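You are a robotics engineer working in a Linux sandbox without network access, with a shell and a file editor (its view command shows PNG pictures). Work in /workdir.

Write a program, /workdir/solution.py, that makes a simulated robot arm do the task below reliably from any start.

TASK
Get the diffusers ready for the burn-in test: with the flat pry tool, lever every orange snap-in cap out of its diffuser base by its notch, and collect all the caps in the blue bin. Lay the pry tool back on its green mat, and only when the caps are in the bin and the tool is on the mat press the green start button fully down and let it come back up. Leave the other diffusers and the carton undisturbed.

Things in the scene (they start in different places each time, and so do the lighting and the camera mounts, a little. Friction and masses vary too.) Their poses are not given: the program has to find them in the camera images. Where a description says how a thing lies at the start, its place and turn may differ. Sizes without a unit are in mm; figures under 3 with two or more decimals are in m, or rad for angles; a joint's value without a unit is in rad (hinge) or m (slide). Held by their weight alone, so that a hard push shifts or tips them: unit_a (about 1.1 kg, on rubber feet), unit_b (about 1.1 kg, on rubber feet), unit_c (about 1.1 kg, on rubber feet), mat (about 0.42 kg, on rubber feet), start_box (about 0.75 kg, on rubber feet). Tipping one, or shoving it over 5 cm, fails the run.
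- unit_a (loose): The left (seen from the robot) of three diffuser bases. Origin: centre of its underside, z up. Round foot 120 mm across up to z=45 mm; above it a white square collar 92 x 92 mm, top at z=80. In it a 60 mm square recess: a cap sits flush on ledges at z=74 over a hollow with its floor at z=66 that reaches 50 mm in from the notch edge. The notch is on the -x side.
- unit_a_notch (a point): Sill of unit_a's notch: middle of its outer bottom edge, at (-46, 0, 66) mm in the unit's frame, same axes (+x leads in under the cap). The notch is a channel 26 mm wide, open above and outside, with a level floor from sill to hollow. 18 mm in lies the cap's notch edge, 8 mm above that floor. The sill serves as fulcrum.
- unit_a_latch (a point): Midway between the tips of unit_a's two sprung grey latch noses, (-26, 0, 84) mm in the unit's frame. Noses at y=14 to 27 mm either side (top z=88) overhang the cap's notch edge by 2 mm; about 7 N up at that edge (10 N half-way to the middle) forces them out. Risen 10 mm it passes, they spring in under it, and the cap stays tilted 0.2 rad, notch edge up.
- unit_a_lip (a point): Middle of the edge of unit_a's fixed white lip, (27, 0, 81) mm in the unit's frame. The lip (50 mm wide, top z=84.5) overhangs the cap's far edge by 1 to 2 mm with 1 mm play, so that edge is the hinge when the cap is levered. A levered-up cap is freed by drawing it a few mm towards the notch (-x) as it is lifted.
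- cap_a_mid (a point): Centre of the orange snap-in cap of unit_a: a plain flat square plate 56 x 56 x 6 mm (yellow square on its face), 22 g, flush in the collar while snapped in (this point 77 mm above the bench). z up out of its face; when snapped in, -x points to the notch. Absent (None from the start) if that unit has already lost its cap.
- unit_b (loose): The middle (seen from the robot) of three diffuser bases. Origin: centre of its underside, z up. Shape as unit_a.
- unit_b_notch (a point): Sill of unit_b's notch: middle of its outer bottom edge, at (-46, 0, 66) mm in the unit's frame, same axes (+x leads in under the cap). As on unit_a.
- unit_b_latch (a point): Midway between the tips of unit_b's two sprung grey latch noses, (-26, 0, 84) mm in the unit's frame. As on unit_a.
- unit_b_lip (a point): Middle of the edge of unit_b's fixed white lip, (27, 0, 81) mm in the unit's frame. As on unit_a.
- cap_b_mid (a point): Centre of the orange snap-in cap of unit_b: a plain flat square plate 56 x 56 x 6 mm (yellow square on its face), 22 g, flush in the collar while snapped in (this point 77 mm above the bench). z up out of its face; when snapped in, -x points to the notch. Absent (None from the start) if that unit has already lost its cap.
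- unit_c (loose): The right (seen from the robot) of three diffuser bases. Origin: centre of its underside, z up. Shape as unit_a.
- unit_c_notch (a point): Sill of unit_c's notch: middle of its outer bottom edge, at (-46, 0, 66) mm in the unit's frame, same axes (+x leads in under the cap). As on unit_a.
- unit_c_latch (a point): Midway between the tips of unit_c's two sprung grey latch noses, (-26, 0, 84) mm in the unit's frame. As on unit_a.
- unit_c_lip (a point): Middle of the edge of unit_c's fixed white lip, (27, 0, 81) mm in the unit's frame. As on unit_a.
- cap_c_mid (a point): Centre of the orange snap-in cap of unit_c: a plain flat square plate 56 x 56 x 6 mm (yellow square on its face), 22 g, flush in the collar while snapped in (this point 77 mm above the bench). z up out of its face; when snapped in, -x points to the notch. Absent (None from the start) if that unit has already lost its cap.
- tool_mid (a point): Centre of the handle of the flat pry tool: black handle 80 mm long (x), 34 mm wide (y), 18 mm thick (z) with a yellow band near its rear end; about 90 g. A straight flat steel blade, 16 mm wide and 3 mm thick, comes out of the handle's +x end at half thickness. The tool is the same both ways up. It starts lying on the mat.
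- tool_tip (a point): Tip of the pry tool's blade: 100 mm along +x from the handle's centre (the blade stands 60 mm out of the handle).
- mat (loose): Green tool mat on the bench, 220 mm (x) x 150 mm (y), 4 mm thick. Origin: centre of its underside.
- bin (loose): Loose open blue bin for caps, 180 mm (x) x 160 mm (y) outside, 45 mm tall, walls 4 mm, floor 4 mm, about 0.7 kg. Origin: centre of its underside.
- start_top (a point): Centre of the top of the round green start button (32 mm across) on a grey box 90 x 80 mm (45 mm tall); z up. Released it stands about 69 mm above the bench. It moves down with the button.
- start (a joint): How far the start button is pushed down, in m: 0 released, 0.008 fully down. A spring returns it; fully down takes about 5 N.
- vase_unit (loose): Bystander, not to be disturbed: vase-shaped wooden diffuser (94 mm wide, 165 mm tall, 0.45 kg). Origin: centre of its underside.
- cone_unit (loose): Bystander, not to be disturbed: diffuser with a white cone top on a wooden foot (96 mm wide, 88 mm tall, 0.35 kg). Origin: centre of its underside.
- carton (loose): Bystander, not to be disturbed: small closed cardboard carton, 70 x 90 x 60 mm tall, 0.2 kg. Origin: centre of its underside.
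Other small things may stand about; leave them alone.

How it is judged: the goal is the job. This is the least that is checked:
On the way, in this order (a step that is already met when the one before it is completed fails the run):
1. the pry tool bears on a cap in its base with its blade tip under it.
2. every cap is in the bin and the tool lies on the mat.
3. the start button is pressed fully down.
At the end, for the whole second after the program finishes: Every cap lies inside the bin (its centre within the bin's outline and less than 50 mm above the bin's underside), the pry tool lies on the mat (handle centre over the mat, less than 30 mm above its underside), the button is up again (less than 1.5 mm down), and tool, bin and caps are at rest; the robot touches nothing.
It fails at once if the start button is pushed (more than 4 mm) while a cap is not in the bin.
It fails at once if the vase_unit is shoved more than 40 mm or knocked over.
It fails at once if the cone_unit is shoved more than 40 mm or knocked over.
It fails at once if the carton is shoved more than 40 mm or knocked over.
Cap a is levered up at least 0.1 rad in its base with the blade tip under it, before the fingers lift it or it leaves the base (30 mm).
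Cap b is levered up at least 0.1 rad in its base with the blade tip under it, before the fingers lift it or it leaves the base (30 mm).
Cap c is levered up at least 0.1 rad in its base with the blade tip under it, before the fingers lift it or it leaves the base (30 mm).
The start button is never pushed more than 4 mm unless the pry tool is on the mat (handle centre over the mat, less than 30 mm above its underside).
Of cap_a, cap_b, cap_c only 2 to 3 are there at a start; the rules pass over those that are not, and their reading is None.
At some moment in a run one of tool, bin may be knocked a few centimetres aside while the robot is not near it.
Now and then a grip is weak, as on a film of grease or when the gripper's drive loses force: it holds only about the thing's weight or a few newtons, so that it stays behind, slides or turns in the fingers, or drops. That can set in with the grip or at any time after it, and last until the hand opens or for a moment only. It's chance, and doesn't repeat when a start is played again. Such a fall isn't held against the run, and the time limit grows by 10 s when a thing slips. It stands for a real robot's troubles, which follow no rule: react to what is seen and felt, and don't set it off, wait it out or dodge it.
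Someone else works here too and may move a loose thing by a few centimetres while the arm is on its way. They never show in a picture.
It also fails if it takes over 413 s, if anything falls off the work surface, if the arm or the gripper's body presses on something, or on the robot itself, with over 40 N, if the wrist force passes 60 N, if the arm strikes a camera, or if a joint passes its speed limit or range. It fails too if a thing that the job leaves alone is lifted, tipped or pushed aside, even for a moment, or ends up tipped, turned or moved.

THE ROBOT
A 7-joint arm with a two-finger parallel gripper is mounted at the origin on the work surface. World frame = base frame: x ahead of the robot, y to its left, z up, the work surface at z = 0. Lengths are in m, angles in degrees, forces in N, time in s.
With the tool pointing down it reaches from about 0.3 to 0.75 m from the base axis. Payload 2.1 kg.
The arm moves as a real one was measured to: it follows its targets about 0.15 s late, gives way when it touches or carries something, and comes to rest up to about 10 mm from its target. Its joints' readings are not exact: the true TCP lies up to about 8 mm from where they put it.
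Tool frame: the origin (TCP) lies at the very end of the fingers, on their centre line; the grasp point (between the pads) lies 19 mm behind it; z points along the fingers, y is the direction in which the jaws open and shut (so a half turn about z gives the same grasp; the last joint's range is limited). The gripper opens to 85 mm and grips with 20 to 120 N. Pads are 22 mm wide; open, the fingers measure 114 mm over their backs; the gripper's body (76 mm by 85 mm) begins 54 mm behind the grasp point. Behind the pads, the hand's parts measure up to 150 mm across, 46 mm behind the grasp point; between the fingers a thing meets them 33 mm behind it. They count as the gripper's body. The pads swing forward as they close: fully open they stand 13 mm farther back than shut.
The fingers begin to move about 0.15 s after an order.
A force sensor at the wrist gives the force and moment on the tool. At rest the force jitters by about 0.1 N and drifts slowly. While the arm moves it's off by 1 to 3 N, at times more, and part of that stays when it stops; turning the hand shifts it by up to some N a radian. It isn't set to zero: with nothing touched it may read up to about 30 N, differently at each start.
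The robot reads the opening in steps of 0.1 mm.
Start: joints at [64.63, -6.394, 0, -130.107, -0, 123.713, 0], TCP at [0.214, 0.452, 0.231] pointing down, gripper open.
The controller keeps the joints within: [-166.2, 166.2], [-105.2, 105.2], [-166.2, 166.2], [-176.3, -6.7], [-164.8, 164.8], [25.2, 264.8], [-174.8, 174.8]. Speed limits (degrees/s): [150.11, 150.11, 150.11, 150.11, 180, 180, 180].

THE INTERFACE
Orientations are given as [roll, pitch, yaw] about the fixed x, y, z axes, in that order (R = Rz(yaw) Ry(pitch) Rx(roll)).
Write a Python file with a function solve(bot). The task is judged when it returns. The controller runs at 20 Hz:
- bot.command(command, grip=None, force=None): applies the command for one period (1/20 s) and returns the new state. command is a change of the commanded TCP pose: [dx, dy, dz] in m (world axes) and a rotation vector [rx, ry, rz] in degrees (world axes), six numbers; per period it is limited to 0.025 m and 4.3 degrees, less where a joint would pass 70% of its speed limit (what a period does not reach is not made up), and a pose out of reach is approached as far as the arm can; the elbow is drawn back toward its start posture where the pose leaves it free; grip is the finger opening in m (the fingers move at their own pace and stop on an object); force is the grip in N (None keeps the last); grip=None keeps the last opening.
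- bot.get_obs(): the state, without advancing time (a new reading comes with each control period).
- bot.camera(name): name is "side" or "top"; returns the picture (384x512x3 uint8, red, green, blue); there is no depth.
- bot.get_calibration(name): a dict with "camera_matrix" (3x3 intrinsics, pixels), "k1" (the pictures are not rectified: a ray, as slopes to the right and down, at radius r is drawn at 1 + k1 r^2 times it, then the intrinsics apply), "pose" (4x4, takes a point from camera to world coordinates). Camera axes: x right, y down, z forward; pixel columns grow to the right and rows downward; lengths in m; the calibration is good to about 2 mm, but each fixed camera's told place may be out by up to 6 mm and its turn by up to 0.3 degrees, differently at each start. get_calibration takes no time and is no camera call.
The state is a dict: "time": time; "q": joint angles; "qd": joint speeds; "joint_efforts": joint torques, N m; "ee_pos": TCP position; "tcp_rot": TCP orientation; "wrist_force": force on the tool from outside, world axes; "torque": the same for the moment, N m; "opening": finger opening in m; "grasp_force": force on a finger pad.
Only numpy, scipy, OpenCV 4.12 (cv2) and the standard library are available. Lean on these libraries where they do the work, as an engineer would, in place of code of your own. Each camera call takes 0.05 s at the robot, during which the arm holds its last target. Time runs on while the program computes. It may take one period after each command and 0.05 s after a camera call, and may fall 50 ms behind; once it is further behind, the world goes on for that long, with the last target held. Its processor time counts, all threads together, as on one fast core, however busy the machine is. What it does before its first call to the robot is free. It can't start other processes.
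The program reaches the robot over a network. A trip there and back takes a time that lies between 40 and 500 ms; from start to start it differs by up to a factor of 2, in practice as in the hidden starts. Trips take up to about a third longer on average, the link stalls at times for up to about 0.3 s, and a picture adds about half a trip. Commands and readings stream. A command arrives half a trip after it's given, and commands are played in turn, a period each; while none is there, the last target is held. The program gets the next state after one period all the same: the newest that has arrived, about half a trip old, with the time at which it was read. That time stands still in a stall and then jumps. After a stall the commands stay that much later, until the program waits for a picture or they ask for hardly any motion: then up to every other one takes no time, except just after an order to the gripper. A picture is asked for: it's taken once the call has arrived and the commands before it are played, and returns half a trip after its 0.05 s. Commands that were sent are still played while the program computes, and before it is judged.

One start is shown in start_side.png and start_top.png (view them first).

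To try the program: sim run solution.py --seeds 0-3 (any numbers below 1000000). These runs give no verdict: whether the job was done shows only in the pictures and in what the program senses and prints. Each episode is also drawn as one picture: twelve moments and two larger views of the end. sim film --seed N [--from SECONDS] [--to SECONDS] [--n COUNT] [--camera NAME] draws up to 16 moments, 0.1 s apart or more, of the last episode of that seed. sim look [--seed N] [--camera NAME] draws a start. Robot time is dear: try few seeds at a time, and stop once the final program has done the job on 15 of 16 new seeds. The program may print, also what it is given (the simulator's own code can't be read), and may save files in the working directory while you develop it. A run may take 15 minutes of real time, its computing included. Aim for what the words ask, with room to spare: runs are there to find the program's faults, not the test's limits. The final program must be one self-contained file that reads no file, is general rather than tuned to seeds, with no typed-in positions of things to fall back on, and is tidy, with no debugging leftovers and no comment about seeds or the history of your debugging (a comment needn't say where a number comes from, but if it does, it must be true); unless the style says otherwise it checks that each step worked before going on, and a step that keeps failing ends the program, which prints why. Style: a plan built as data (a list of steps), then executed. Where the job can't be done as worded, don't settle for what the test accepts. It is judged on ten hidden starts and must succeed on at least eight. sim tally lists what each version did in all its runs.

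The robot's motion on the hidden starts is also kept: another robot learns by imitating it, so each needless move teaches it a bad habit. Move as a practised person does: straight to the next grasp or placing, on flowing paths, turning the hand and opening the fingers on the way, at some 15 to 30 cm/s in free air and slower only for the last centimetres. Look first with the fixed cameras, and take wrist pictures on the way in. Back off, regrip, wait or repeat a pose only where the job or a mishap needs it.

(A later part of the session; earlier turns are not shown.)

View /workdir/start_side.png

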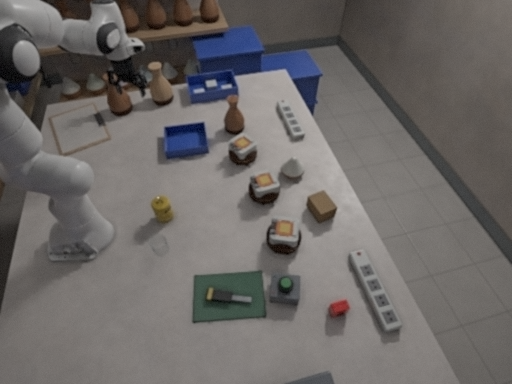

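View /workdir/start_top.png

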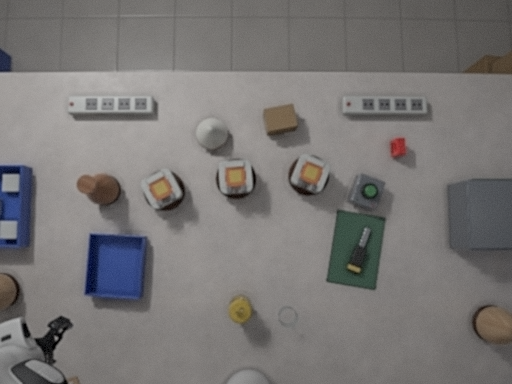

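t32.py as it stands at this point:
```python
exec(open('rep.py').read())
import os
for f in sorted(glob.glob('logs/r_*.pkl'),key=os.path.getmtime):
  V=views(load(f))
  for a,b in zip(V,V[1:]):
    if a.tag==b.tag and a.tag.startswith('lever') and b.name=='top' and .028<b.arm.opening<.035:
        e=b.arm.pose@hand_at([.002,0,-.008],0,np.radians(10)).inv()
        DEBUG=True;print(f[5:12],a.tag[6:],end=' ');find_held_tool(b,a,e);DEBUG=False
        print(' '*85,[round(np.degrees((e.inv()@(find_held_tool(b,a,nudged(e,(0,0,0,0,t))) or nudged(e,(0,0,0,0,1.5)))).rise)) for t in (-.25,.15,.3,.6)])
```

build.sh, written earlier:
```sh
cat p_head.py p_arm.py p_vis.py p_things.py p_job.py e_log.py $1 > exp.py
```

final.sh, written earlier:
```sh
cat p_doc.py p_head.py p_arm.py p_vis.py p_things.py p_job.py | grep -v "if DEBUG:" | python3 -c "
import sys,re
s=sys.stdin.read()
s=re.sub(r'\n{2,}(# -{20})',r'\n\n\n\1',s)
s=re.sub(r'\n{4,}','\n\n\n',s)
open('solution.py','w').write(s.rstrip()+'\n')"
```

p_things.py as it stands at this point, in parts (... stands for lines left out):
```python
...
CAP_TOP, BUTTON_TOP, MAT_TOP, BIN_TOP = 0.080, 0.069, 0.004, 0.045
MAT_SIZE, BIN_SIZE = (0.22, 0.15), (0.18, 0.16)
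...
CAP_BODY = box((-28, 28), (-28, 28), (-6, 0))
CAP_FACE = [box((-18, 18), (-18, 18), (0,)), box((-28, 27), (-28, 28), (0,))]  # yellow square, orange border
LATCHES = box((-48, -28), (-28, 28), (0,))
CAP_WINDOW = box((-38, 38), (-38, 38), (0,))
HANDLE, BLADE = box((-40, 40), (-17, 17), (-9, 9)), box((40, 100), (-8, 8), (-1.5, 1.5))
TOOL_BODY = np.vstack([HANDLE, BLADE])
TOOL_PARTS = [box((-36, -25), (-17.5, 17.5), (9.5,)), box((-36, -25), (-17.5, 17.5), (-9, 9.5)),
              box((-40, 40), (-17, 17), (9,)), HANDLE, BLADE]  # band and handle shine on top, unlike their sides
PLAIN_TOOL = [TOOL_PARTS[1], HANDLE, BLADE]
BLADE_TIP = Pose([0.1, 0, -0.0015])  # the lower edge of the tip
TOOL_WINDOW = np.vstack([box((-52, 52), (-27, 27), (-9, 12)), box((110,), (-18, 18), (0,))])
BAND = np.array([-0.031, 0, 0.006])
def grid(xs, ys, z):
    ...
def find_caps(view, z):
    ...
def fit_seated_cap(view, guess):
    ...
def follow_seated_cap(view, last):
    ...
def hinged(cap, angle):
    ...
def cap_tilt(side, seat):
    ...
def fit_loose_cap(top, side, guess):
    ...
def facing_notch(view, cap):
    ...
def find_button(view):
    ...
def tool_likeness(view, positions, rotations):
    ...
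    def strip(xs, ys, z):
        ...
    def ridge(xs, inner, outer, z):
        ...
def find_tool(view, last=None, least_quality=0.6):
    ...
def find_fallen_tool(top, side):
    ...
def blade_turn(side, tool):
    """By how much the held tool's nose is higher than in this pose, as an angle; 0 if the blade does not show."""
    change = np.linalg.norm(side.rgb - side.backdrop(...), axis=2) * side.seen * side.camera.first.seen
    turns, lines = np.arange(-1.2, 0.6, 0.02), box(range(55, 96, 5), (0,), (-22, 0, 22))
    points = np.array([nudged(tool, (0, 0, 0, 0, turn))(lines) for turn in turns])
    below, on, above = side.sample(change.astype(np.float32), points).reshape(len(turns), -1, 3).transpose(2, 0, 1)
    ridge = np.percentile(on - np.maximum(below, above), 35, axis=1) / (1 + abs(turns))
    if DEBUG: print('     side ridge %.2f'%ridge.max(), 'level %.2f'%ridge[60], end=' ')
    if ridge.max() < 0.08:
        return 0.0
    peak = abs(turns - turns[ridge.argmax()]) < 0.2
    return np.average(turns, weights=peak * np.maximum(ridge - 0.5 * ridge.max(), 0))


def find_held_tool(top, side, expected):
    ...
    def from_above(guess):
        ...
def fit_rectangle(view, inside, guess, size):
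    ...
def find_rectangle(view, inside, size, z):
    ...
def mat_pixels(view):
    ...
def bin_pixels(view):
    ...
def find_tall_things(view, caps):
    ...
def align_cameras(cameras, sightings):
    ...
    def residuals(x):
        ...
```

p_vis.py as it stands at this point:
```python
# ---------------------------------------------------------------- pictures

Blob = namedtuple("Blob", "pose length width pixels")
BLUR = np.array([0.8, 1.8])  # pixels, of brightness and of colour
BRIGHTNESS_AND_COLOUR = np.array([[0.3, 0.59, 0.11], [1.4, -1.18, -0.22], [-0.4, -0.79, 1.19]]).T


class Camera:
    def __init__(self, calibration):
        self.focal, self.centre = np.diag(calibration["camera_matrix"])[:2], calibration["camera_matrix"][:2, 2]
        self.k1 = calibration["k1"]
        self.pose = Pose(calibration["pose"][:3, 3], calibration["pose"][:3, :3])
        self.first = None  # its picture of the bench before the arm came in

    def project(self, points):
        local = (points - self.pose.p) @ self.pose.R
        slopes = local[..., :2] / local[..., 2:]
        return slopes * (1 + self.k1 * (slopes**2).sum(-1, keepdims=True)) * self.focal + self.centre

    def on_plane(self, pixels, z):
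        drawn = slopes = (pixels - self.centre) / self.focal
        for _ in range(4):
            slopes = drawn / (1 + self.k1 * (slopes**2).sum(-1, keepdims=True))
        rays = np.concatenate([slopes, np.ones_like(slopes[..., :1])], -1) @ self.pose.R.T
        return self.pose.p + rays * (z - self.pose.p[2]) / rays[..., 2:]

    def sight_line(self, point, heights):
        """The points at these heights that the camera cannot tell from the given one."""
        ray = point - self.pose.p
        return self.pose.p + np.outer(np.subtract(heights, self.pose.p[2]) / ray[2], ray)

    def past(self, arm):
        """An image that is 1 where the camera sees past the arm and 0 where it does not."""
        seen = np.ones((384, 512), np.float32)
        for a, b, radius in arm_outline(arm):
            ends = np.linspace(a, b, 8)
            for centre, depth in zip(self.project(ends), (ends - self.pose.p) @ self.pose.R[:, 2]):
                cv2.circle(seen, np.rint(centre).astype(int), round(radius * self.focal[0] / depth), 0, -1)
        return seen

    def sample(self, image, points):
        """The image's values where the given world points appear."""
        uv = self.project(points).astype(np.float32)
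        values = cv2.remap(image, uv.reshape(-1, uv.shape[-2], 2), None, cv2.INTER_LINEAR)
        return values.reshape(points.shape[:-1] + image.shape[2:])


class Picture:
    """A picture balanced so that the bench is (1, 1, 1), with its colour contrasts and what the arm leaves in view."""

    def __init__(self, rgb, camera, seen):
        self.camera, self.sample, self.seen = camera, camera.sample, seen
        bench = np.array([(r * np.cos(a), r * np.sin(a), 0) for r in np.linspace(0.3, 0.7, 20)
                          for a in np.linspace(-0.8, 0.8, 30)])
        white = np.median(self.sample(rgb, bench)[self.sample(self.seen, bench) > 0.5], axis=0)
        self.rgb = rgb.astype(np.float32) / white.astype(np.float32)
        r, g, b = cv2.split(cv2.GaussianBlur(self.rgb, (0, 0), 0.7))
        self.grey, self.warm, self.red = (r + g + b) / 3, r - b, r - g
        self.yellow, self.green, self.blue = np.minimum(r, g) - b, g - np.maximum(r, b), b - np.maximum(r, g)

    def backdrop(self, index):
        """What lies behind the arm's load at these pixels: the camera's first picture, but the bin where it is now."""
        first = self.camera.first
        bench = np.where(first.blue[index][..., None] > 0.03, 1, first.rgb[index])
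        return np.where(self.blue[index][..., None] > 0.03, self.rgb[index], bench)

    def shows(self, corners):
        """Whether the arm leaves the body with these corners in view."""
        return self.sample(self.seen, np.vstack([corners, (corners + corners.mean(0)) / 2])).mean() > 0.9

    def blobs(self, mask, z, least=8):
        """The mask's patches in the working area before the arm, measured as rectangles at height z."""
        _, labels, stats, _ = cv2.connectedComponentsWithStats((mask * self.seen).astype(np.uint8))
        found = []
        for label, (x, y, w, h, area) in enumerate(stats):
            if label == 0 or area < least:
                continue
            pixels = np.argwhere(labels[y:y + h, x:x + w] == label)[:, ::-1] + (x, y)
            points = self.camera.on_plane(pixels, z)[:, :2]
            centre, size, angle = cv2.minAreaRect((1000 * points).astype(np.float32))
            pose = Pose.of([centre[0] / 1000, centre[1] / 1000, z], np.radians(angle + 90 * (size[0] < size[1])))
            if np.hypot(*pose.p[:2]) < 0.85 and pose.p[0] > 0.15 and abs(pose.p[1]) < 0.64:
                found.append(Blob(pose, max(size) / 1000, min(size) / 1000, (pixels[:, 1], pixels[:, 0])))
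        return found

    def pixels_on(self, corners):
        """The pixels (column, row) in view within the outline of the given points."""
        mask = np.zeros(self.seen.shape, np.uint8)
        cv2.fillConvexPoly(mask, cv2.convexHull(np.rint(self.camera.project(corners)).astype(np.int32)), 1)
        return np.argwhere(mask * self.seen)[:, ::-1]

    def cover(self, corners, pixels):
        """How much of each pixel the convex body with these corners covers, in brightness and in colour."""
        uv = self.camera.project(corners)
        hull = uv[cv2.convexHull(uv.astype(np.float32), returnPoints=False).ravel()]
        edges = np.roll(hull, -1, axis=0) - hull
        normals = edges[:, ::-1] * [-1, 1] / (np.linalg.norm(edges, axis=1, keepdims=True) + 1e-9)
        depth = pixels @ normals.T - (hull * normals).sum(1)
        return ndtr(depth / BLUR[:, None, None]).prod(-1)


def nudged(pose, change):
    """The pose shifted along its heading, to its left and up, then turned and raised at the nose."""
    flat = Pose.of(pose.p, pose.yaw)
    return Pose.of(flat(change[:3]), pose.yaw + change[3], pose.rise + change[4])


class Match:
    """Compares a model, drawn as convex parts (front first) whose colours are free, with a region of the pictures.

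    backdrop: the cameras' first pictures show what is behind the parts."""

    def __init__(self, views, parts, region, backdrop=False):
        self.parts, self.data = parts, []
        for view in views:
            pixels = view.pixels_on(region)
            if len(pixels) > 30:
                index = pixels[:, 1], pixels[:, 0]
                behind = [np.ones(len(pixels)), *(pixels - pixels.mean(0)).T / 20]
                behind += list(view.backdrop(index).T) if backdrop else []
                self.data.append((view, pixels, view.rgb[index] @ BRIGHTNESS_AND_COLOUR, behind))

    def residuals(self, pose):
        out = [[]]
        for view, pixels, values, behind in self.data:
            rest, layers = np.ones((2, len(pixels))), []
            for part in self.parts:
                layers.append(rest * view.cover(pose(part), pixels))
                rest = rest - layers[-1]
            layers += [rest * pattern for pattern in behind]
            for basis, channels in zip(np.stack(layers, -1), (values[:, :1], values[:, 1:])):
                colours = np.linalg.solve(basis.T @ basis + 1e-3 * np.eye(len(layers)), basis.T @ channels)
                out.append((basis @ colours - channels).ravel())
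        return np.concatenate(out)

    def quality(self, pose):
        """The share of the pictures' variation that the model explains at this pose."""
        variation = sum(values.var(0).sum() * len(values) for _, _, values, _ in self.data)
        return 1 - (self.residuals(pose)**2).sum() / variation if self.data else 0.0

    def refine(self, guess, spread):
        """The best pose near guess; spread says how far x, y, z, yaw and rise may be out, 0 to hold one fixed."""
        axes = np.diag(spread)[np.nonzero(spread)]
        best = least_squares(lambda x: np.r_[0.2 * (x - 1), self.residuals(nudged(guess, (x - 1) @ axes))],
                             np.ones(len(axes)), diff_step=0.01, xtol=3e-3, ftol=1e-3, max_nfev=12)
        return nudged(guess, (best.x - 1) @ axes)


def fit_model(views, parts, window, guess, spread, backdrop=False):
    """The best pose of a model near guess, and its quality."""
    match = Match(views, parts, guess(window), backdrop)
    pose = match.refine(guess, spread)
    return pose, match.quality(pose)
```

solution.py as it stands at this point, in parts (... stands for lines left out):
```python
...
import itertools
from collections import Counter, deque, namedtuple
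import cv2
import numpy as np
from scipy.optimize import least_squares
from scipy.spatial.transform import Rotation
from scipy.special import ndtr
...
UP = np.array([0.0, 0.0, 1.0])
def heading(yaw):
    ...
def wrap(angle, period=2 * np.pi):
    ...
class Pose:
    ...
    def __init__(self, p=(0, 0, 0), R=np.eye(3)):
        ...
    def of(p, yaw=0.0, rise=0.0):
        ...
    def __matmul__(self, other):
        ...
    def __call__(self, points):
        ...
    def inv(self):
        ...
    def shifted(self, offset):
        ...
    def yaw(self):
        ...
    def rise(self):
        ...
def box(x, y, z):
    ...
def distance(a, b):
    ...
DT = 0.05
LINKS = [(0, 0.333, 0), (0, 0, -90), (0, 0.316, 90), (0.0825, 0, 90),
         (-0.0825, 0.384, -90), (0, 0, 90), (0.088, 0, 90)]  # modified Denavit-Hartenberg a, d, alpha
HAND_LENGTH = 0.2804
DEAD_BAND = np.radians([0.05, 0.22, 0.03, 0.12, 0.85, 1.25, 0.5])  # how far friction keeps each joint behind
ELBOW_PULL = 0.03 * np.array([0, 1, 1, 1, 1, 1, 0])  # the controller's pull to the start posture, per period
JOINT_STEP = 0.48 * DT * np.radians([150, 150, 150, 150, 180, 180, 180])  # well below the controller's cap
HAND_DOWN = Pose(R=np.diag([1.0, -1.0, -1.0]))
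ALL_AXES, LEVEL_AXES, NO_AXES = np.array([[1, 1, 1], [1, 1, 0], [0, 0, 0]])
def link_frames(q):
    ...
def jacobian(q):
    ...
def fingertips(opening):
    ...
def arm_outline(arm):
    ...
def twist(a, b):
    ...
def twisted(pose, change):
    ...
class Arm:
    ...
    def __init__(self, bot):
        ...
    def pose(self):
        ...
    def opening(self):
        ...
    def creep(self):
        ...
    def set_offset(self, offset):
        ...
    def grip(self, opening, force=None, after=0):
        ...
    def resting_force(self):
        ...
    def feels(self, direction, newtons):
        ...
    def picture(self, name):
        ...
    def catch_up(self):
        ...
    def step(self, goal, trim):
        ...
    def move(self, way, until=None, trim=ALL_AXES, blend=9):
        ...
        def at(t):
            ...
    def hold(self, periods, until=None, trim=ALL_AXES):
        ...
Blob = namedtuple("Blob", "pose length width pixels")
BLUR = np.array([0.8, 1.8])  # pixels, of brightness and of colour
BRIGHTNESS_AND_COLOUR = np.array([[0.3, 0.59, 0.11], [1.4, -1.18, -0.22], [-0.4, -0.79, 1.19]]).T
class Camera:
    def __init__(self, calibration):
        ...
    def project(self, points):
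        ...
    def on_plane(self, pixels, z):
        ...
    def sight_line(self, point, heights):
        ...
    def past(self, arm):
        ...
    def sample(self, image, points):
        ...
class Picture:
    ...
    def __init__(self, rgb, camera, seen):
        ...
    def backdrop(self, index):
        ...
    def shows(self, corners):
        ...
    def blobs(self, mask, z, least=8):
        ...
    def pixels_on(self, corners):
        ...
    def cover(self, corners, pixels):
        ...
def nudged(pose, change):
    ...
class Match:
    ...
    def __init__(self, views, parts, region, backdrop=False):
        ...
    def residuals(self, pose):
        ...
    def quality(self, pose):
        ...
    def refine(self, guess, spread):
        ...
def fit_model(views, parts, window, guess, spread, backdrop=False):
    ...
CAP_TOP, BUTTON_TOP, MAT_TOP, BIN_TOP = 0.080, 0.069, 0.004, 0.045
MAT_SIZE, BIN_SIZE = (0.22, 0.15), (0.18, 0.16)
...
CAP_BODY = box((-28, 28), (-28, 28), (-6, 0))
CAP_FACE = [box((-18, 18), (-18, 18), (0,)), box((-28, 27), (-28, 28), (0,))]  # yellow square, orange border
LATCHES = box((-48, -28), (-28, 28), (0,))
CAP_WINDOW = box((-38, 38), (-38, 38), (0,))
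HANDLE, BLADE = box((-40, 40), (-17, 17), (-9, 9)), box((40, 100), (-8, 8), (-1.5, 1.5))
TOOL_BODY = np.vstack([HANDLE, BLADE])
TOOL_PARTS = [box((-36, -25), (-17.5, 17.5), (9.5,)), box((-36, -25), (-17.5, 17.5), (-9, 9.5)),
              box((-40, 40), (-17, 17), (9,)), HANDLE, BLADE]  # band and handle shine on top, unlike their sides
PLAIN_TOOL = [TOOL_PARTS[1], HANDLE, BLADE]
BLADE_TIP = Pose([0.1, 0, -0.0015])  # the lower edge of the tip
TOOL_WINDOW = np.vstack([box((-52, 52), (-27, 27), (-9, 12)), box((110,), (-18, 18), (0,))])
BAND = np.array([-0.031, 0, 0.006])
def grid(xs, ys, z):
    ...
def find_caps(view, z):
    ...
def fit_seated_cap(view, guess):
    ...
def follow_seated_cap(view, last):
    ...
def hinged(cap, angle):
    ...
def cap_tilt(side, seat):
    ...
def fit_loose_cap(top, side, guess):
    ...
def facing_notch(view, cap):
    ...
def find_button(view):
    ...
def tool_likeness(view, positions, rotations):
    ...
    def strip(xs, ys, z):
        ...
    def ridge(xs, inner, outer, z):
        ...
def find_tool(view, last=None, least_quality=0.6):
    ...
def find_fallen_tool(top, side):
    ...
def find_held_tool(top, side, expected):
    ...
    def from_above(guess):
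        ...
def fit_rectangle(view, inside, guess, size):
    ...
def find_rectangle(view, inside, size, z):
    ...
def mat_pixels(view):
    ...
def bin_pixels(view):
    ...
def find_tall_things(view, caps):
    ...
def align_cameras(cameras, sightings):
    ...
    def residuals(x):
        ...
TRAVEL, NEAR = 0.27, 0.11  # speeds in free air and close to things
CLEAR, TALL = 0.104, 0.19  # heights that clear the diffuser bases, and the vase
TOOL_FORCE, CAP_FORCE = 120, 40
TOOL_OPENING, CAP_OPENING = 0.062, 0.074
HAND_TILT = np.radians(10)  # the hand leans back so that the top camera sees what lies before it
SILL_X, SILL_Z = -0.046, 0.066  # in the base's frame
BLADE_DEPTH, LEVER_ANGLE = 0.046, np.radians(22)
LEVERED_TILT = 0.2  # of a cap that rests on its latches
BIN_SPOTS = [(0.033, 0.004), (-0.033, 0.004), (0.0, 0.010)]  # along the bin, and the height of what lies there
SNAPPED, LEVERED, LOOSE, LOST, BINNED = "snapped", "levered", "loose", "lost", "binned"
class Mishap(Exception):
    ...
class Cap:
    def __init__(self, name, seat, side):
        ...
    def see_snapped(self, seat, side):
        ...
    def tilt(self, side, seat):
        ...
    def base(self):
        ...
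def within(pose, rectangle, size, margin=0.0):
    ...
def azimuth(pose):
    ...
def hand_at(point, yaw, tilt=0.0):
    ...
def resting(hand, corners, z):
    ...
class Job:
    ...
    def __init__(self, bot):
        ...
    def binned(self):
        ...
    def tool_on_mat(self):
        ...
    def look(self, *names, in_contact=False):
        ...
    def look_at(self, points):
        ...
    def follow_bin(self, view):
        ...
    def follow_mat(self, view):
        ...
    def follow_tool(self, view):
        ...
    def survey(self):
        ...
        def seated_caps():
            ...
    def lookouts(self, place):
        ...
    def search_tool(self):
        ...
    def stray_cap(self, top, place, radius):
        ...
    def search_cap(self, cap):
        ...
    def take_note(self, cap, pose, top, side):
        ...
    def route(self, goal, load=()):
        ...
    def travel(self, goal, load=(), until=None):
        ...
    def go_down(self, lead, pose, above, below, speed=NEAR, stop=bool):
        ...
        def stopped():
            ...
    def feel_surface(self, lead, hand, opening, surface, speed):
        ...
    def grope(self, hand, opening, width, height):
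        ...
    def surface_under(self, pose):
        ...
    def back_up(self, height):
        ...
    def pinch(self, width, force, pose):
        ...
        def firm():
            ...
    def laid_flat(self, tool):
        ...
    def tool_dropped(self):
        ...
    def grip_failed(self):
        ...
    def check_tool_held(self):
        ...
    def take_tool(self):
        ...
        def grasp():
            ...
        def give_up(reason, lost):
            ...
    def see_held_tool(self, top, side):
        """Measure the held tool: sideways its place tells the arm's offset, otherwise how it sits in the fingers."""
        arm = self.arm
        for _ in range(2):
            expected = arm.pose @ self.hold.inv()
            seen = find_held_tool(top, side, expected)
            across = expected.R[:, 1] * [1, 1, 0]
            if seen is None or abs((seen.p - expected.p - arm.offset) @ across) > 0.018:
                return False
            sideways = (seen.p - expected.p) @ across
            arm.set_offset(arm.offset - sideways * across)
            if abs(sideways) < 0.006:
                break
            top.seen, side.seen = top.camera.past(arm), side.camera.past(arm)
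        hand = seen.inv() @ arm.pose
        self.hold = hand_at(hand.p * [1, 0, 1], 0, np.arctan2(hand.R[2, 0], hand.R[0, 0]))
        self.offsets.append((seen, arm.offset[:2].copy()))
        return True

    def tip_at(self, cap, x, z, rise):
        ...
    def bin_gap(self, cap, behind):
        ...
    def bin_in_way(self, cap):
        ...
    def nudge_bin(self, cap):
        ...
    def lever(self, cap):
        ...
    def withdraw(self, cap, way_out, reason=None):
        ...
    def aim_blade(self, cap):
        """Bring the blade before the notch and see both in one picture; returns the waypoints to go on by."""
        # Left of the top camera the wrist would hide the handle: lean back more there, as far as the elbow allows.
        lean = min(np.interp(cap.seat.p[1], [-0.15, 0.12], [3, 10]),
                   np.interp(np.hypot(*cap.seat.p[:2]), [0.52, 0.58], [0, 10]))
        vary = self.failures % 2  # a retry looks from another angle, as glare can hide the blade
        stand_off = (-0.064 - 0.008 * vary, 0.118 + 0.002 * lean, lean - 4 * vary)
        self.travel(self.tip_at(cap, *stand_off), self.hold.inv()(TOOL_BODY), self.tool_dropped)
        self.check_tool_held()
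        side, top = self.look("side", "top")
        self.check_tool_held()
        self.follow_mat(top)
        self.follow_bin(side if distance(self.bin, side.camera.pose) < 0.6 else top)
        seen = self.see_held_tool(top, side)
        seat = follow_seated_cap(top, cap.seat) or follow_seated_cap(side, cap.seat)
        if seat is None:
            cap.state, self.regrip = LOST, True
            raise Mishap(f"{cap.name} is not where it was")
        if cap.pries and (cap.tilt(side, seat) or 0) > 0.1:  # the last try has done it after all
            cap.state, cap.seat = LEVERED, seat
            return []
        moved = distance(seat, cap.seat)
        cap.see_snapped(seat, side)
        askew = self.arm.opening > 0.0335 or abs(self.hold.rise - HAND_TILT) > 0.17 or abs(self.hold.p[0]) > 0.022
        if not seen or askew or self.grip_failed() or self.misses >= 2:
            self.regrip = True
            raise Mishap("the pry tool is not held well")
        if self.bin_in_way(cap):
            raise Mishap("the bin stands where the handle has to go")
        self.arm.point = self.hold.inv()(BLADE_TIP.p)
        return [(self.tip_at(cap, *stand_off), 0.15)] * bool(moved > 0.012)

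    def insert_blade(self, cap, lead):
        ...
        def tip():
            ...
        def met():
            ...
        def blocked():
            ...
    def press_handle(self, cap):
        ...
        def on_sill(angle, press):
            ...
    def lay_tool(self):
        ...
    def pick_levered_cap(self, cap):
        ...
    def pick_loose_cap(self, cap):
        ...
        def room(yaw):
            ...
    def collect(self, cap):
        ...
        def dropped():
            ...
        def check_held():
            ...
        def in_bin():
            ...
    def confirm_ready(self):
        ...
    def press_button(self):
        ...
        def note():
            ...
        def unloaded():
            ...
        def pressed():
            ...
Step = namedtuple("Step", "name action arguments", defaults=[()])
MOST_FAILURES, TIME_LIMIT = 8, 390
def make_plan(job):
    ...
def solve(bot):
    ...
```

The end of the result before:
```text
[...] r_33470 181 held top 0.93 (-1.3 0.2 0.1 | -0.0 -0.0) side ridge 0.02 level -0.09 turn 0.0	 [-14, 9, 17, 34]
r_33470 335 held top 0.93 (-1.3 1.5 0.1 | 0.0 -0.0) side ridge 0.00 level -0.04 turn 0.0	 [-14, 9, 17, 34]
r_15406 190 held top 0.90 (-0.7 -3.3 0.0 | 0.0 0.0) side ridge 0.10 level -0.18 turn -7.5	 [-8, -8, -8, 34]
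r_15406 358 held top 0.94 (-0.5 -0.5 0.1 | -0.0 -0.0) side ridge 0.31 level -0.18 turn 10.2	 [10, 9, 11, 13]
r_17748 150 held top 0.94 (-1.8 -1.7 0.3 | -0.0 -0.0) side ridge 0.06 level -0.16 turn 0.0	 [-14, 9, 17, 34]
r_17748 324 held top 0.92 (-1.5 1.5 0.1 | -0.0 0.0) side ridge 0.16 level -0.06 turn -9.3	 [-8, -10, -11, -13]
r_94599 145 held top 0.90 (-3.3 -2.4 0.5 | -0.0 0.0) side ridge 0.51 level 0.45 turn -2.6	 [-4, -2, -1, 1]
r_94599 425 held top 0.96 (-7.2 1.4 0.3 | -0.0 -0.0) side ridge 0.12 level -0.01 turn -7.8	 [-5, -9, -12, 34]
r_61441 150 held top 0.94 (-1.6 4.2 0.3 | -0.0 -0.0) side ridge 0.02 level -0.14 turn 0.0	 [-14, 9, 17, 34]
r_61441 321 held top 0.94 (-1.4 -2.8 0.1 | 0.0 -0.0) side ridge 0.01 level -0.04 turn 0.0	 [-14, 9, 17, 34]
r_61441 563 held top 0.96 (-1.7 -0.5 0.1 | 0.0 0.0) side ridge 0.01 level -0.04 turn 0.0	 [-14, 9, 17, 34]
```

```bash
cd /workdir && python3 - <<'E'
s=open('p_things.py').read()
a=s.index("    change = np.linalg.norm(side.rgb");b=s.index("    if DEBUG: print('     side ridge")
s=s[:a]+'''    change = (side.rgb - side.backdrop(...)).mean(2)
    turns, lines = np.arange(-1.2, 0.6, 0.02), box(range(55, 96, 5), (0,), (-22, 0, 22))
    points = np.array([nudged(tool, (0, 0, 0, 0, turn))(lines) for turn in turns]).reshape(len(turns), -1, 3, 3)
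    below, on, above = side.sample(change, points).transpose(2, 0, 1)
    contrast = np.maximum(on - np.maximum(below, above), np.minimum(below, above) - on)
    seen = side.sample(side.seen * side.camera.first.seen, points).min(2)
    ridge = np.percentile(contrast * seen, 35, axis=1) / (1 + abs(turns))
'''+s[b:]
open('p_things.py','w').write(s)
E
python3 t32.py | paste - - | sed 's/  */ /g; s/held top.*) side//'
```

```text
r_52332 150  ridge 0.29 level 0.29 turn -1.4	 [-3, -1, -1, 0]
r_52332 331  ridge 0.90 level 0.90 turn 1.5	 [2, 2, 2, 2]
r_52332 510  ridge 0.37 level 0.33 turn 3.4	 [4, 4, 3, 2]
r_95767 140  ridge 0.03 level -0.02 turn 0.0	 [-14, 9, 17, 34]
r_95767 327  ridge 0.01 level -0.00 turn 0.0	 [-14, 9, 17, 34]
r_95767 547  ridge 0.09 level -0.06 turn 18.6	 [-14, 18, 17, 34]
r_32849 147  ridge 0.37 level 0.36 turn 1.8	 [0, 3, 4, 5]
r_32849 318  ridge 0.23 level 0.23 turn 1.6	 [1, 2, 2, 2]
r_32849 486  ridge 0.20 level 0.20 turn -0.1	 [1, 0, -1, -2]
r_56731 195  ridge 0.23 level 0.21 turn 1.8	 [2, 2, 1, 2]
r_56731 365  ridge 0.47 level 0.47 turn 1.0	 [-2, 3, 5, 8]
r_15432 184  ridge 0.07 level 0.03 turn 0.0	 [-14, 19, 17, 34]
r_15432 239  ridge 0.03 level 0.00 turn 0.0	 [-14, 9, 17, 34]
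r_15432 389  ridge 0.09 level -0.03 turn -12.5	 [-14, -12, 17, 34]
r_15432 545  ridge 0.06 level -0.01 turn 0.0	 [-14, 9, 17, 34]
r_1118. 151  ridge 0.41 level 0.41 turn -0.0	 [-1, 1, 2, 3]
r_1118. 720  ridge 0.08 level 0.01 turn 2.8	 [-14, 9, 17, 34]
r_1118. 898  ridge 0.15 level 0.15 turn -0.6	 [1, -1, -2, -3]
r_87728 151  ridge 0.31 level -0.00 turn 5.3	 [4, 9, 7, 13]
r_87728 394  ridge 0.57 level 0.57 turn 1.1	 [-1, 2, 3, 5]
r_87728 575  ridge 0.16 level -0.08 turn 10.4	 [13, 9, 8, 6]
r_18240 194  ridge 0.17 level 0.03 turn 6.3	 [8, 9, 5, 3]
r_18240 332  ridge 0.21 level 0.05 turn 6.7	 [9, 9, 5, 3]
r_18240 573  ridge 0.16 level 0.07 turn 6.1	 [8, 9, 4, 2]
r_18240 774  ridge 1.14 level 1.14 turn 0.8	 [0, 1, 1, 2]
r_18240 916  ridge 1.01 level 0.43 turn 5.3	 [5, 9, 6, 7]
r_18240 1008  ridge 0.93 level 0.39 turn 5.5	 [6, 9, 6, 6]
r_18240 1389  ridge 1.09 level 1.06 turn -2.0	 [-3, -2, -2, -1]
r_8272. 163  ridge 0.04 level 0.03 turn 0.0	 [-14, 9, 17, 34]
r_8272. 689  ridge 0.05 level 0.04 turn 0.0	 [-14, 9, 17, 34]
r_8272. 867  ridge 0.10 level 0.06 turn -3.0	 [-4, -3, -2, -4]
r_8272. 1039  ridge 0.04 level 0.04 turn 0.0	 [-14, 9, 17, 34]
r_8272. 2019  ridge 0.17 level 0.07 turn -5.0	 [-5, -5, -5, -5]
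r_33470 181  ridge 0.02 level -0.00 turn 0.0	 [-14, 9, 17, 34]
r_33470 335  ridge 0.01 level 0.00 turn 0.0	 [-14, 9, 17, 34]
r_15406 190  ridge 0.10 level 0.04 turn 2.5	 [2, 3, 2, 34]
r_15406 358  ridge 0.17 level 0.06 turn 10.4	 [10, 9, 11, 34]
r_17748 150  ridge 0.10 level 0.07 turn 4.3	 [4, 9, 7, 34]
r_17748 324  ridge 0.09 level 0.00 turn -9.3	 [-8, 9, 17, 34]
r_94599 145  ridge 0.29 level 0.26 turn -2.6	 [-4, -2, -1, 1]
r_94599 425  ridge 0.08 level 0.03 turn -8.9	 [-6, 9, 17, 34]
r_61441 150  ridge 0.03 level -0.03 turn 0.0	 [-14, 9, 17, 34]
r_61441 321  ridge 0.00 level -0.00 turn 0.0	 [-14, 9, 17, 34]
r_61441 563  ridge 0.01 level 0.00 turn 0.0	 [-14, 9, 17, 34]
```

```bash
cd /workdir && python3 - <<'E'
s=open('p_vis.py').read()
a=s.index("    def backdrop(self");b=s.index("    def shows(")
s=s[:a]+'''    def backdrop(self):
        """What lies behind the arm's load: the camera's first picture, but with the blue bin where it is now."""
        then, now = (cv2.dilate(np.uint8(view.blue > 0.06 + 0.2 * view.grey), np.ones((3, 3)))[..., None]
                     for view in (self.camera.first, self))
        return np.where(now, self.rgb, np.where(then, 1, self.camera.first.rgb))

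'''+s[b:]
s=s.replace("list(view.backdrop(index).T)","list(view.backdrop()[index].T)")
open('p_vis.py','w').write(s)
s=open('p_things.py').read()
s=s.replace("side.backdrop(...)","side.backdrop()")
open('p_things.py','w').write(s)
E
python3 t32.py | paste - - | sed 's/  */ /g'
```

```text
r_52332 150 held top 0.96 (-1.5 -2.7 0.3 | 0.0 -0.0) side ridge 0.29 level 0.29 turn -1.4	 [-3, -1, -1, 0]
r_52332 331 held top 0.96 (-1.2 1.1 0.2 | -0.0 0.0) side ridge 0.90 level 0.90 turn 1.5	 [2, 2, 2, 2]
r_52332 510 held top 0.91 (-0.4 -0.4 0.0 | -0.0 -0.0) side ridge 0.37 level 0.33 turn 3.4	 [4, 4, 3, 2]
r_95767 140 held top 0.94 (-0.9 -4.6 0.1 | -0.0 -0.0) side ridge 0.97 level 0.97 turn 1.0	 [0, 2, 3, 4]
r_95767 327 held top 0.94 (-1.9 1.3 0.1 | 0.0 -0.0) side ridge 0.54 level 0.48 turn 3.2	 [4, 4, 3, 3]
r_95767 547 held top 0.96 (-0.4 -2.4 0.0 | 0.0 0.0) side ridge 0.66 level 0.48 turn 3.8	 [6, 3, 2, 1]
r_32849 147 held top 0.89 (-0.1 -2.1 0.0 | -0.0 -0.0) side ridge 0.37 level 0.36 turn 1.8	 [0, 3, 4, 5]
r_32849 318 held top 0.95 (-1.8 1.2 0.2 | 0.0 0.0) side ridge 0.23 level 0.23 turn 1.6	 [1, 2, 2, 2]
r_32849 486 held top 0.95 (-2.4 -0.5 0.1 | 0.0 -0.0) side ridge 0.20 level 0.20 turn -0.1	 [1, 0, -1, -2]
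r_56731 195 held top 0.94 (-1.3 1.5 0.1 | -0.0 -0.0) side ridge 0.23 level 0.21 turn 1.8	 [2, 2, 1, 2]
r_56731 365 held top 0.87 (3.3 -1.0 -0.6 | 0.0 -0.0) side ridge 0.47 level 0.47 turn 1.0	 [-2, 3, 5, 8]
r_15432 184 held top 0.90 (-1.2 3.9 0.0 | 0.0 0.0) side ridge 0.41 level 0.41 turn -1.6	 [0, -3, -4, -8]
r_15432 239 held top 0.90 (-0.8 -0.1 0.0 | 0.0 0.0) side ridge 0.32 level 0.30 turn -3.4	 [-2, -4, -5, -6]
r_15432 389 held top 0.97 (-1.1 -2.2 0.1 | 0.0 -0.0) side ridge 0.09 level -0.03 turn -12.5	 [-14, -12, 17, 34]
r_15432 545 held top 0.96 (1.3 -1.4 -0.2 | 0.0 -0.0) side ridge 0.10 level 0.00 turn -9.3	 [-14, -7, 17, 34]
r_1118. 151 held top 0.89 (0.5 -3.5 -0.1 | 0.0 0.0) side ridge 0.41 level 0.41 turn -0.0	 [-1, 1, 2, 3]
r_1118. 720 held top 0.95 (-0.3 -2.8 0.0 | 0.0 -0.0) side ridge 0.08 level 0.01 turn 2.8	 [-14, 9, 17, 34]
r_1118. 898 held top 0.92 (0.1 1.6 -0.0 | 0.0 -0.0) side ridge 0.15 level 0.15 turn -0.6	 [1, -1, -2, -3]
r_87728 151 held top 0.95 (0.4 -4.4 -0.1 | -0.0 -0.0) side ridge 0.81 level 0.81 turn 0.2	 [-2, 2, 3, 9]
r_87728 394 held top 0.98 (-5.5 1.0 0.9 | -0.0 -0.0) side ridge 0.67 level 0.67 turn 0.8	 [-1, 2, 3, 5]
r_87728 575 held top 0.92 (-5.7 -1.5 0.2 | -0.0 -0.0) side ridge 0.16 level -0.08 turn 10.4	 [13, 9, 8, 6]
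r_18240 194 held top 0.94 (-0.7 3.8 0.0 | 0.0 0.0) side ridge 0.17 level 0.03 turn 6.3	 [8, 9, 5, 3]
r_18240 332 held top 0.94 (-1.1 -0.6 0.0 | -0.0 -0.0) side ridge 0.21 level 0.05 turn 6.7	 [9, 9, 5, 3]
r_18240 573 held top 0.93 (-1.7 -0.4 0.1 | -0.0 -0.0) side ridge 0.16 level 0.07 turn 6.1	 [8, 9, 4, 2]
r_18240 774 held top 0.96 (-1.8 2.0 0.3 | -0.0 -0.0) side ridge 1.14 level 1.14 turn 0.8	 [0, 1, 1, 2]
r_18240 916 held top 0.94 (3.3 1.4 -0.5 | -0.0 -0.0) side ridge 1.01 level 0.43 turn 5.3	 [5, 9, 6, 7]
r_18240 1008 held top 0.96 (2.7 0.9 -0.4 | 0.0 -0.0) side ridge 0.93 level 0.39 turn 5.5	 [6, 9, 6, 6]
r_18240 1389 held top 0.95 (-1.8 -0.4 0.3 | -0.0 0.0) side ridge 1.09 level 1.06 turn -2.0	 [-3, -2, -2, -1]
r_8272. 163 held top 0.93 (0.3 -0.2 -0.1 | -0.0 -0.0) side ridge 0.64 level 0.64 turn 0.3	 [-1, 1, 2, 3]
r_8272. 689 held top 0.93 (-3.0 0.1 0.5 | 0.0 -0.0) side ridge 0.68 level 0.68 turn 0.6	 [0, 2, 3, 4]
r_8272. 867 held top 0.97 (-3.2 -1.7 0.3 | 0.0 -0.0) side ridge 0.72 level 0.72 turn 0.8	 [0, 1, 1, 2]
r_8272. 1039 held top 0.94 (-4.4 0.6 0.2 | -0.0 -0.0) side ridge 0.25 level 0.25 turn 1.2	 [3, 1, 0, -1]
r_8272. 2019 held top 0.97 (-3.4 -0.1 0.4 | -0.0 -0.0) side ridge 0.75 level 0.75 turn 0.3	 [0, 1, 1, 1]
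r_33470 181 held top 0.93 (-1.3 0.2 0.1 | -0.0 -0.0) side ridge 0.37 level 0.35 turn 3.2	 [5, 3, 3, 2]
r_33470 335 held top 0.93 (-1.3 1.5 0.1 | 0.0 -0.0) side ridge 0.66 level 0.65 turn 1.9	 [2, 2, 2, 2]
r_15406 190 held top 0.90 (-0.7 -3.3 0.0 | 0.0 0.0) side ridge 0.06 level 0.01 turn 0.0	 [-14, 9, 17, 34]
r_15406 358 held top 0.94 (-0.5 -0.5 0.1 | -0.0 -0.0) side ridge 1.23 level 1.19 turn 2.4	 [2, 3, 4, 5]
r_17748 150 held top 0.94 (-1.8 -1.7 0.3 | -0.0 -0.0) side ridge 0.30 level 0.29 turn 1.9	 [1, 3, 3, 4]
r_17748 324 held top 0.92 (-1.5 1.5 0.1 | -0.0 0.0) side ridge 0.09 level -0.00 turn -9.2	 [-8, 9, 17, 34]
r_94599 145 held top 0.90 (-3.3 -2.4 0.5 | -0.0 0.0) side ridge 0.29 level 0.26 turn -2.6	 [-4, -2, -1, 1]
r_94599 425 held top 0.96 (-7.2 1.4 0.3 | -0.0 -0.0) side ridge 0.08 level 0.03 turn -8.9	 [-6, 9, 17, 34]
r_61441 150 held top 0.93 (-1.4 4.0 0.3 | -0.0 -0.0) side ridge 0.94 level 0.94 turn -1.2	 [-3, 0, 0, 1]
r_61441 321 held top 0.92 (-1.4 -2.8 0.1 | 0.0 -0.0) side ridge 0.36 level 0.33 turn 2.0	 [2, 2, 3, 3]
r_61441 563 held top 0.94 (-1.6 -0.7 0.1 | 0.0 0.0) side ridge 0.23 level 0.20 turn 2.7	 [2, 3, 3, 3]
```

```bash
cd /workdir && python3 - <<'E'
def sub(f,pairs):
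    s=open(f).read()
    for a,b in pairs:
        assert a in s,a
        s=s.replace(a,b)
    open(f,'w').write(s)
sub('p_things.py',[("if ridge.max() < 0.08:","if ridge.max() < 0.25:")])
sub('p_job.py',[("            top.seen, side.seen = top.camera.past(arm), side.camera.past(arm)\n","            for view in filter(None, (top, side)):\n                view.seen = view.camera.past(arm)\n"),
("        seen = self.see_held_tool(top, side)\n","        by_touch = self.failures >= 2 and not self.misses  # a fresh grip is not doubted again and again\n        seen = self.see_held_tool(top, None if by_touch else side)\n")])
E
sh final.sh; awk 'length>120{print NR": "length": "$0}' solution.py; python3 -m pyflakes solution.py; sh build.sh; sim run exp.py --seeds 203
```

```bash
cd /workdir && cat > ends.py <<'E'
import sys,glob,os,cv2,numpy as np
T=[]
for s in sys.argv[1:]:
    f=max(glob.glob(f'pics/film_*_{s}.png'),key=os.path.getmtime);im=cv2.imread(f)[675:].copy();cv2.putText(im,s,(260,30),0,.9,(0,255,255),2);T.append(im)
cv2.imwrite('ends.png',np.vstack(T))
E
python3 ends.py 200 201 202
```

View /workdir/ends.png

```text
seed 203: ran (89.71 s, 1.06 s of it while the program computed)
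  peaks (forces smoothed over 0.04 s; joint_speed as a share of its limit): {'wrist_N': 20.75, 'joint_speed': 0.5}; upsets: ['bin knocked at 14.2 s', 'bin was moved 23 mm at 52.1 s']
  printed:
    -- 0.0 survey 0
    lag 11 ['(615.9 274.8 80.0 | 15.1 0.0)', '(645.1 -13.4 80.0 | -9.7 0.0)', '(612.4 -207.3 80.0 | -26.0 0.0)'] tool (331.6 379.7 14.0 | 9.3 0.0) btn (559.7 430.7 69.0 | 0.0 0.0) mat (347.6 374.6 4.0 | 16.6 0.0) bin (355.7 -322.9 45.0 | 10.4 0.0) [[0.78, -0.12], [0.57, -0.38], [0.25, 0.03]]
    -- 1.1 take_tool 2
      hold (2.3 0.0 -7.7 | 0.0 10.0) off [0.     0.     3.7666]
    -- 7.5 lever 110
    held top 0.93 (-1.2 4.1 0.2 | 0.0 -0.0)      side ridge 0.94 level 0.94 turn -1.2
      hold (3.6 0.0 -7.9 | 0.0 10.0) off [ 1.0196 -3.9261  3.7666]
      tip [-38.0107   1.3721  66.7565]
      tilt 0.28563739540618316 flat -0.06610099437935964
    -- 17.3 lever 267
    held top 0.92 (0.2 -2.5 -0.1 | -0.0 0.0)      side ridge 0.36 level 0.31 turn 2.6
      hold (3.4 0.0 -7.2 | 0.0 10.0) off [ 1.3994 -1.459   3.7666]
      tip [-36.913    2.3028  65.6771]
      tilt 0.24368736173913452 flat -0.026608799662358636
    -- 28.1 lever 444
    held top 0.94 (-0.6 0.5 0.0 | 0.0 0.0)      side ridge 0.06 level 0.05 turn 0.0
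      hold (4.0 0.0 -7.5 | 0.0 10.0) off [ 1.1668 -1.9469  3.7666]
      tip [-37.3791   1.3458  66.2087]
      tilt 0.19765734170905627 flat -0.05159288506225133
    -- 38.3 lay_tool 610
    -- 44.1 collect 726
    -- 54.9 collect 915
    -- 65.5 collect 1102
    -- 75.4 press_button 1272
    81.3 s: could not press the start button: the start button is not in view
    -- 81.3 press_button 1368
    button 0.06311437869321164 0.00859308007234831 0.007337358018175075 18.475915431570176
    Done after 88.0 s.
    logs/r_61441.pkl
seed 203 drawn, picture: /workdir/pics/film_30_203.png
1 run
```

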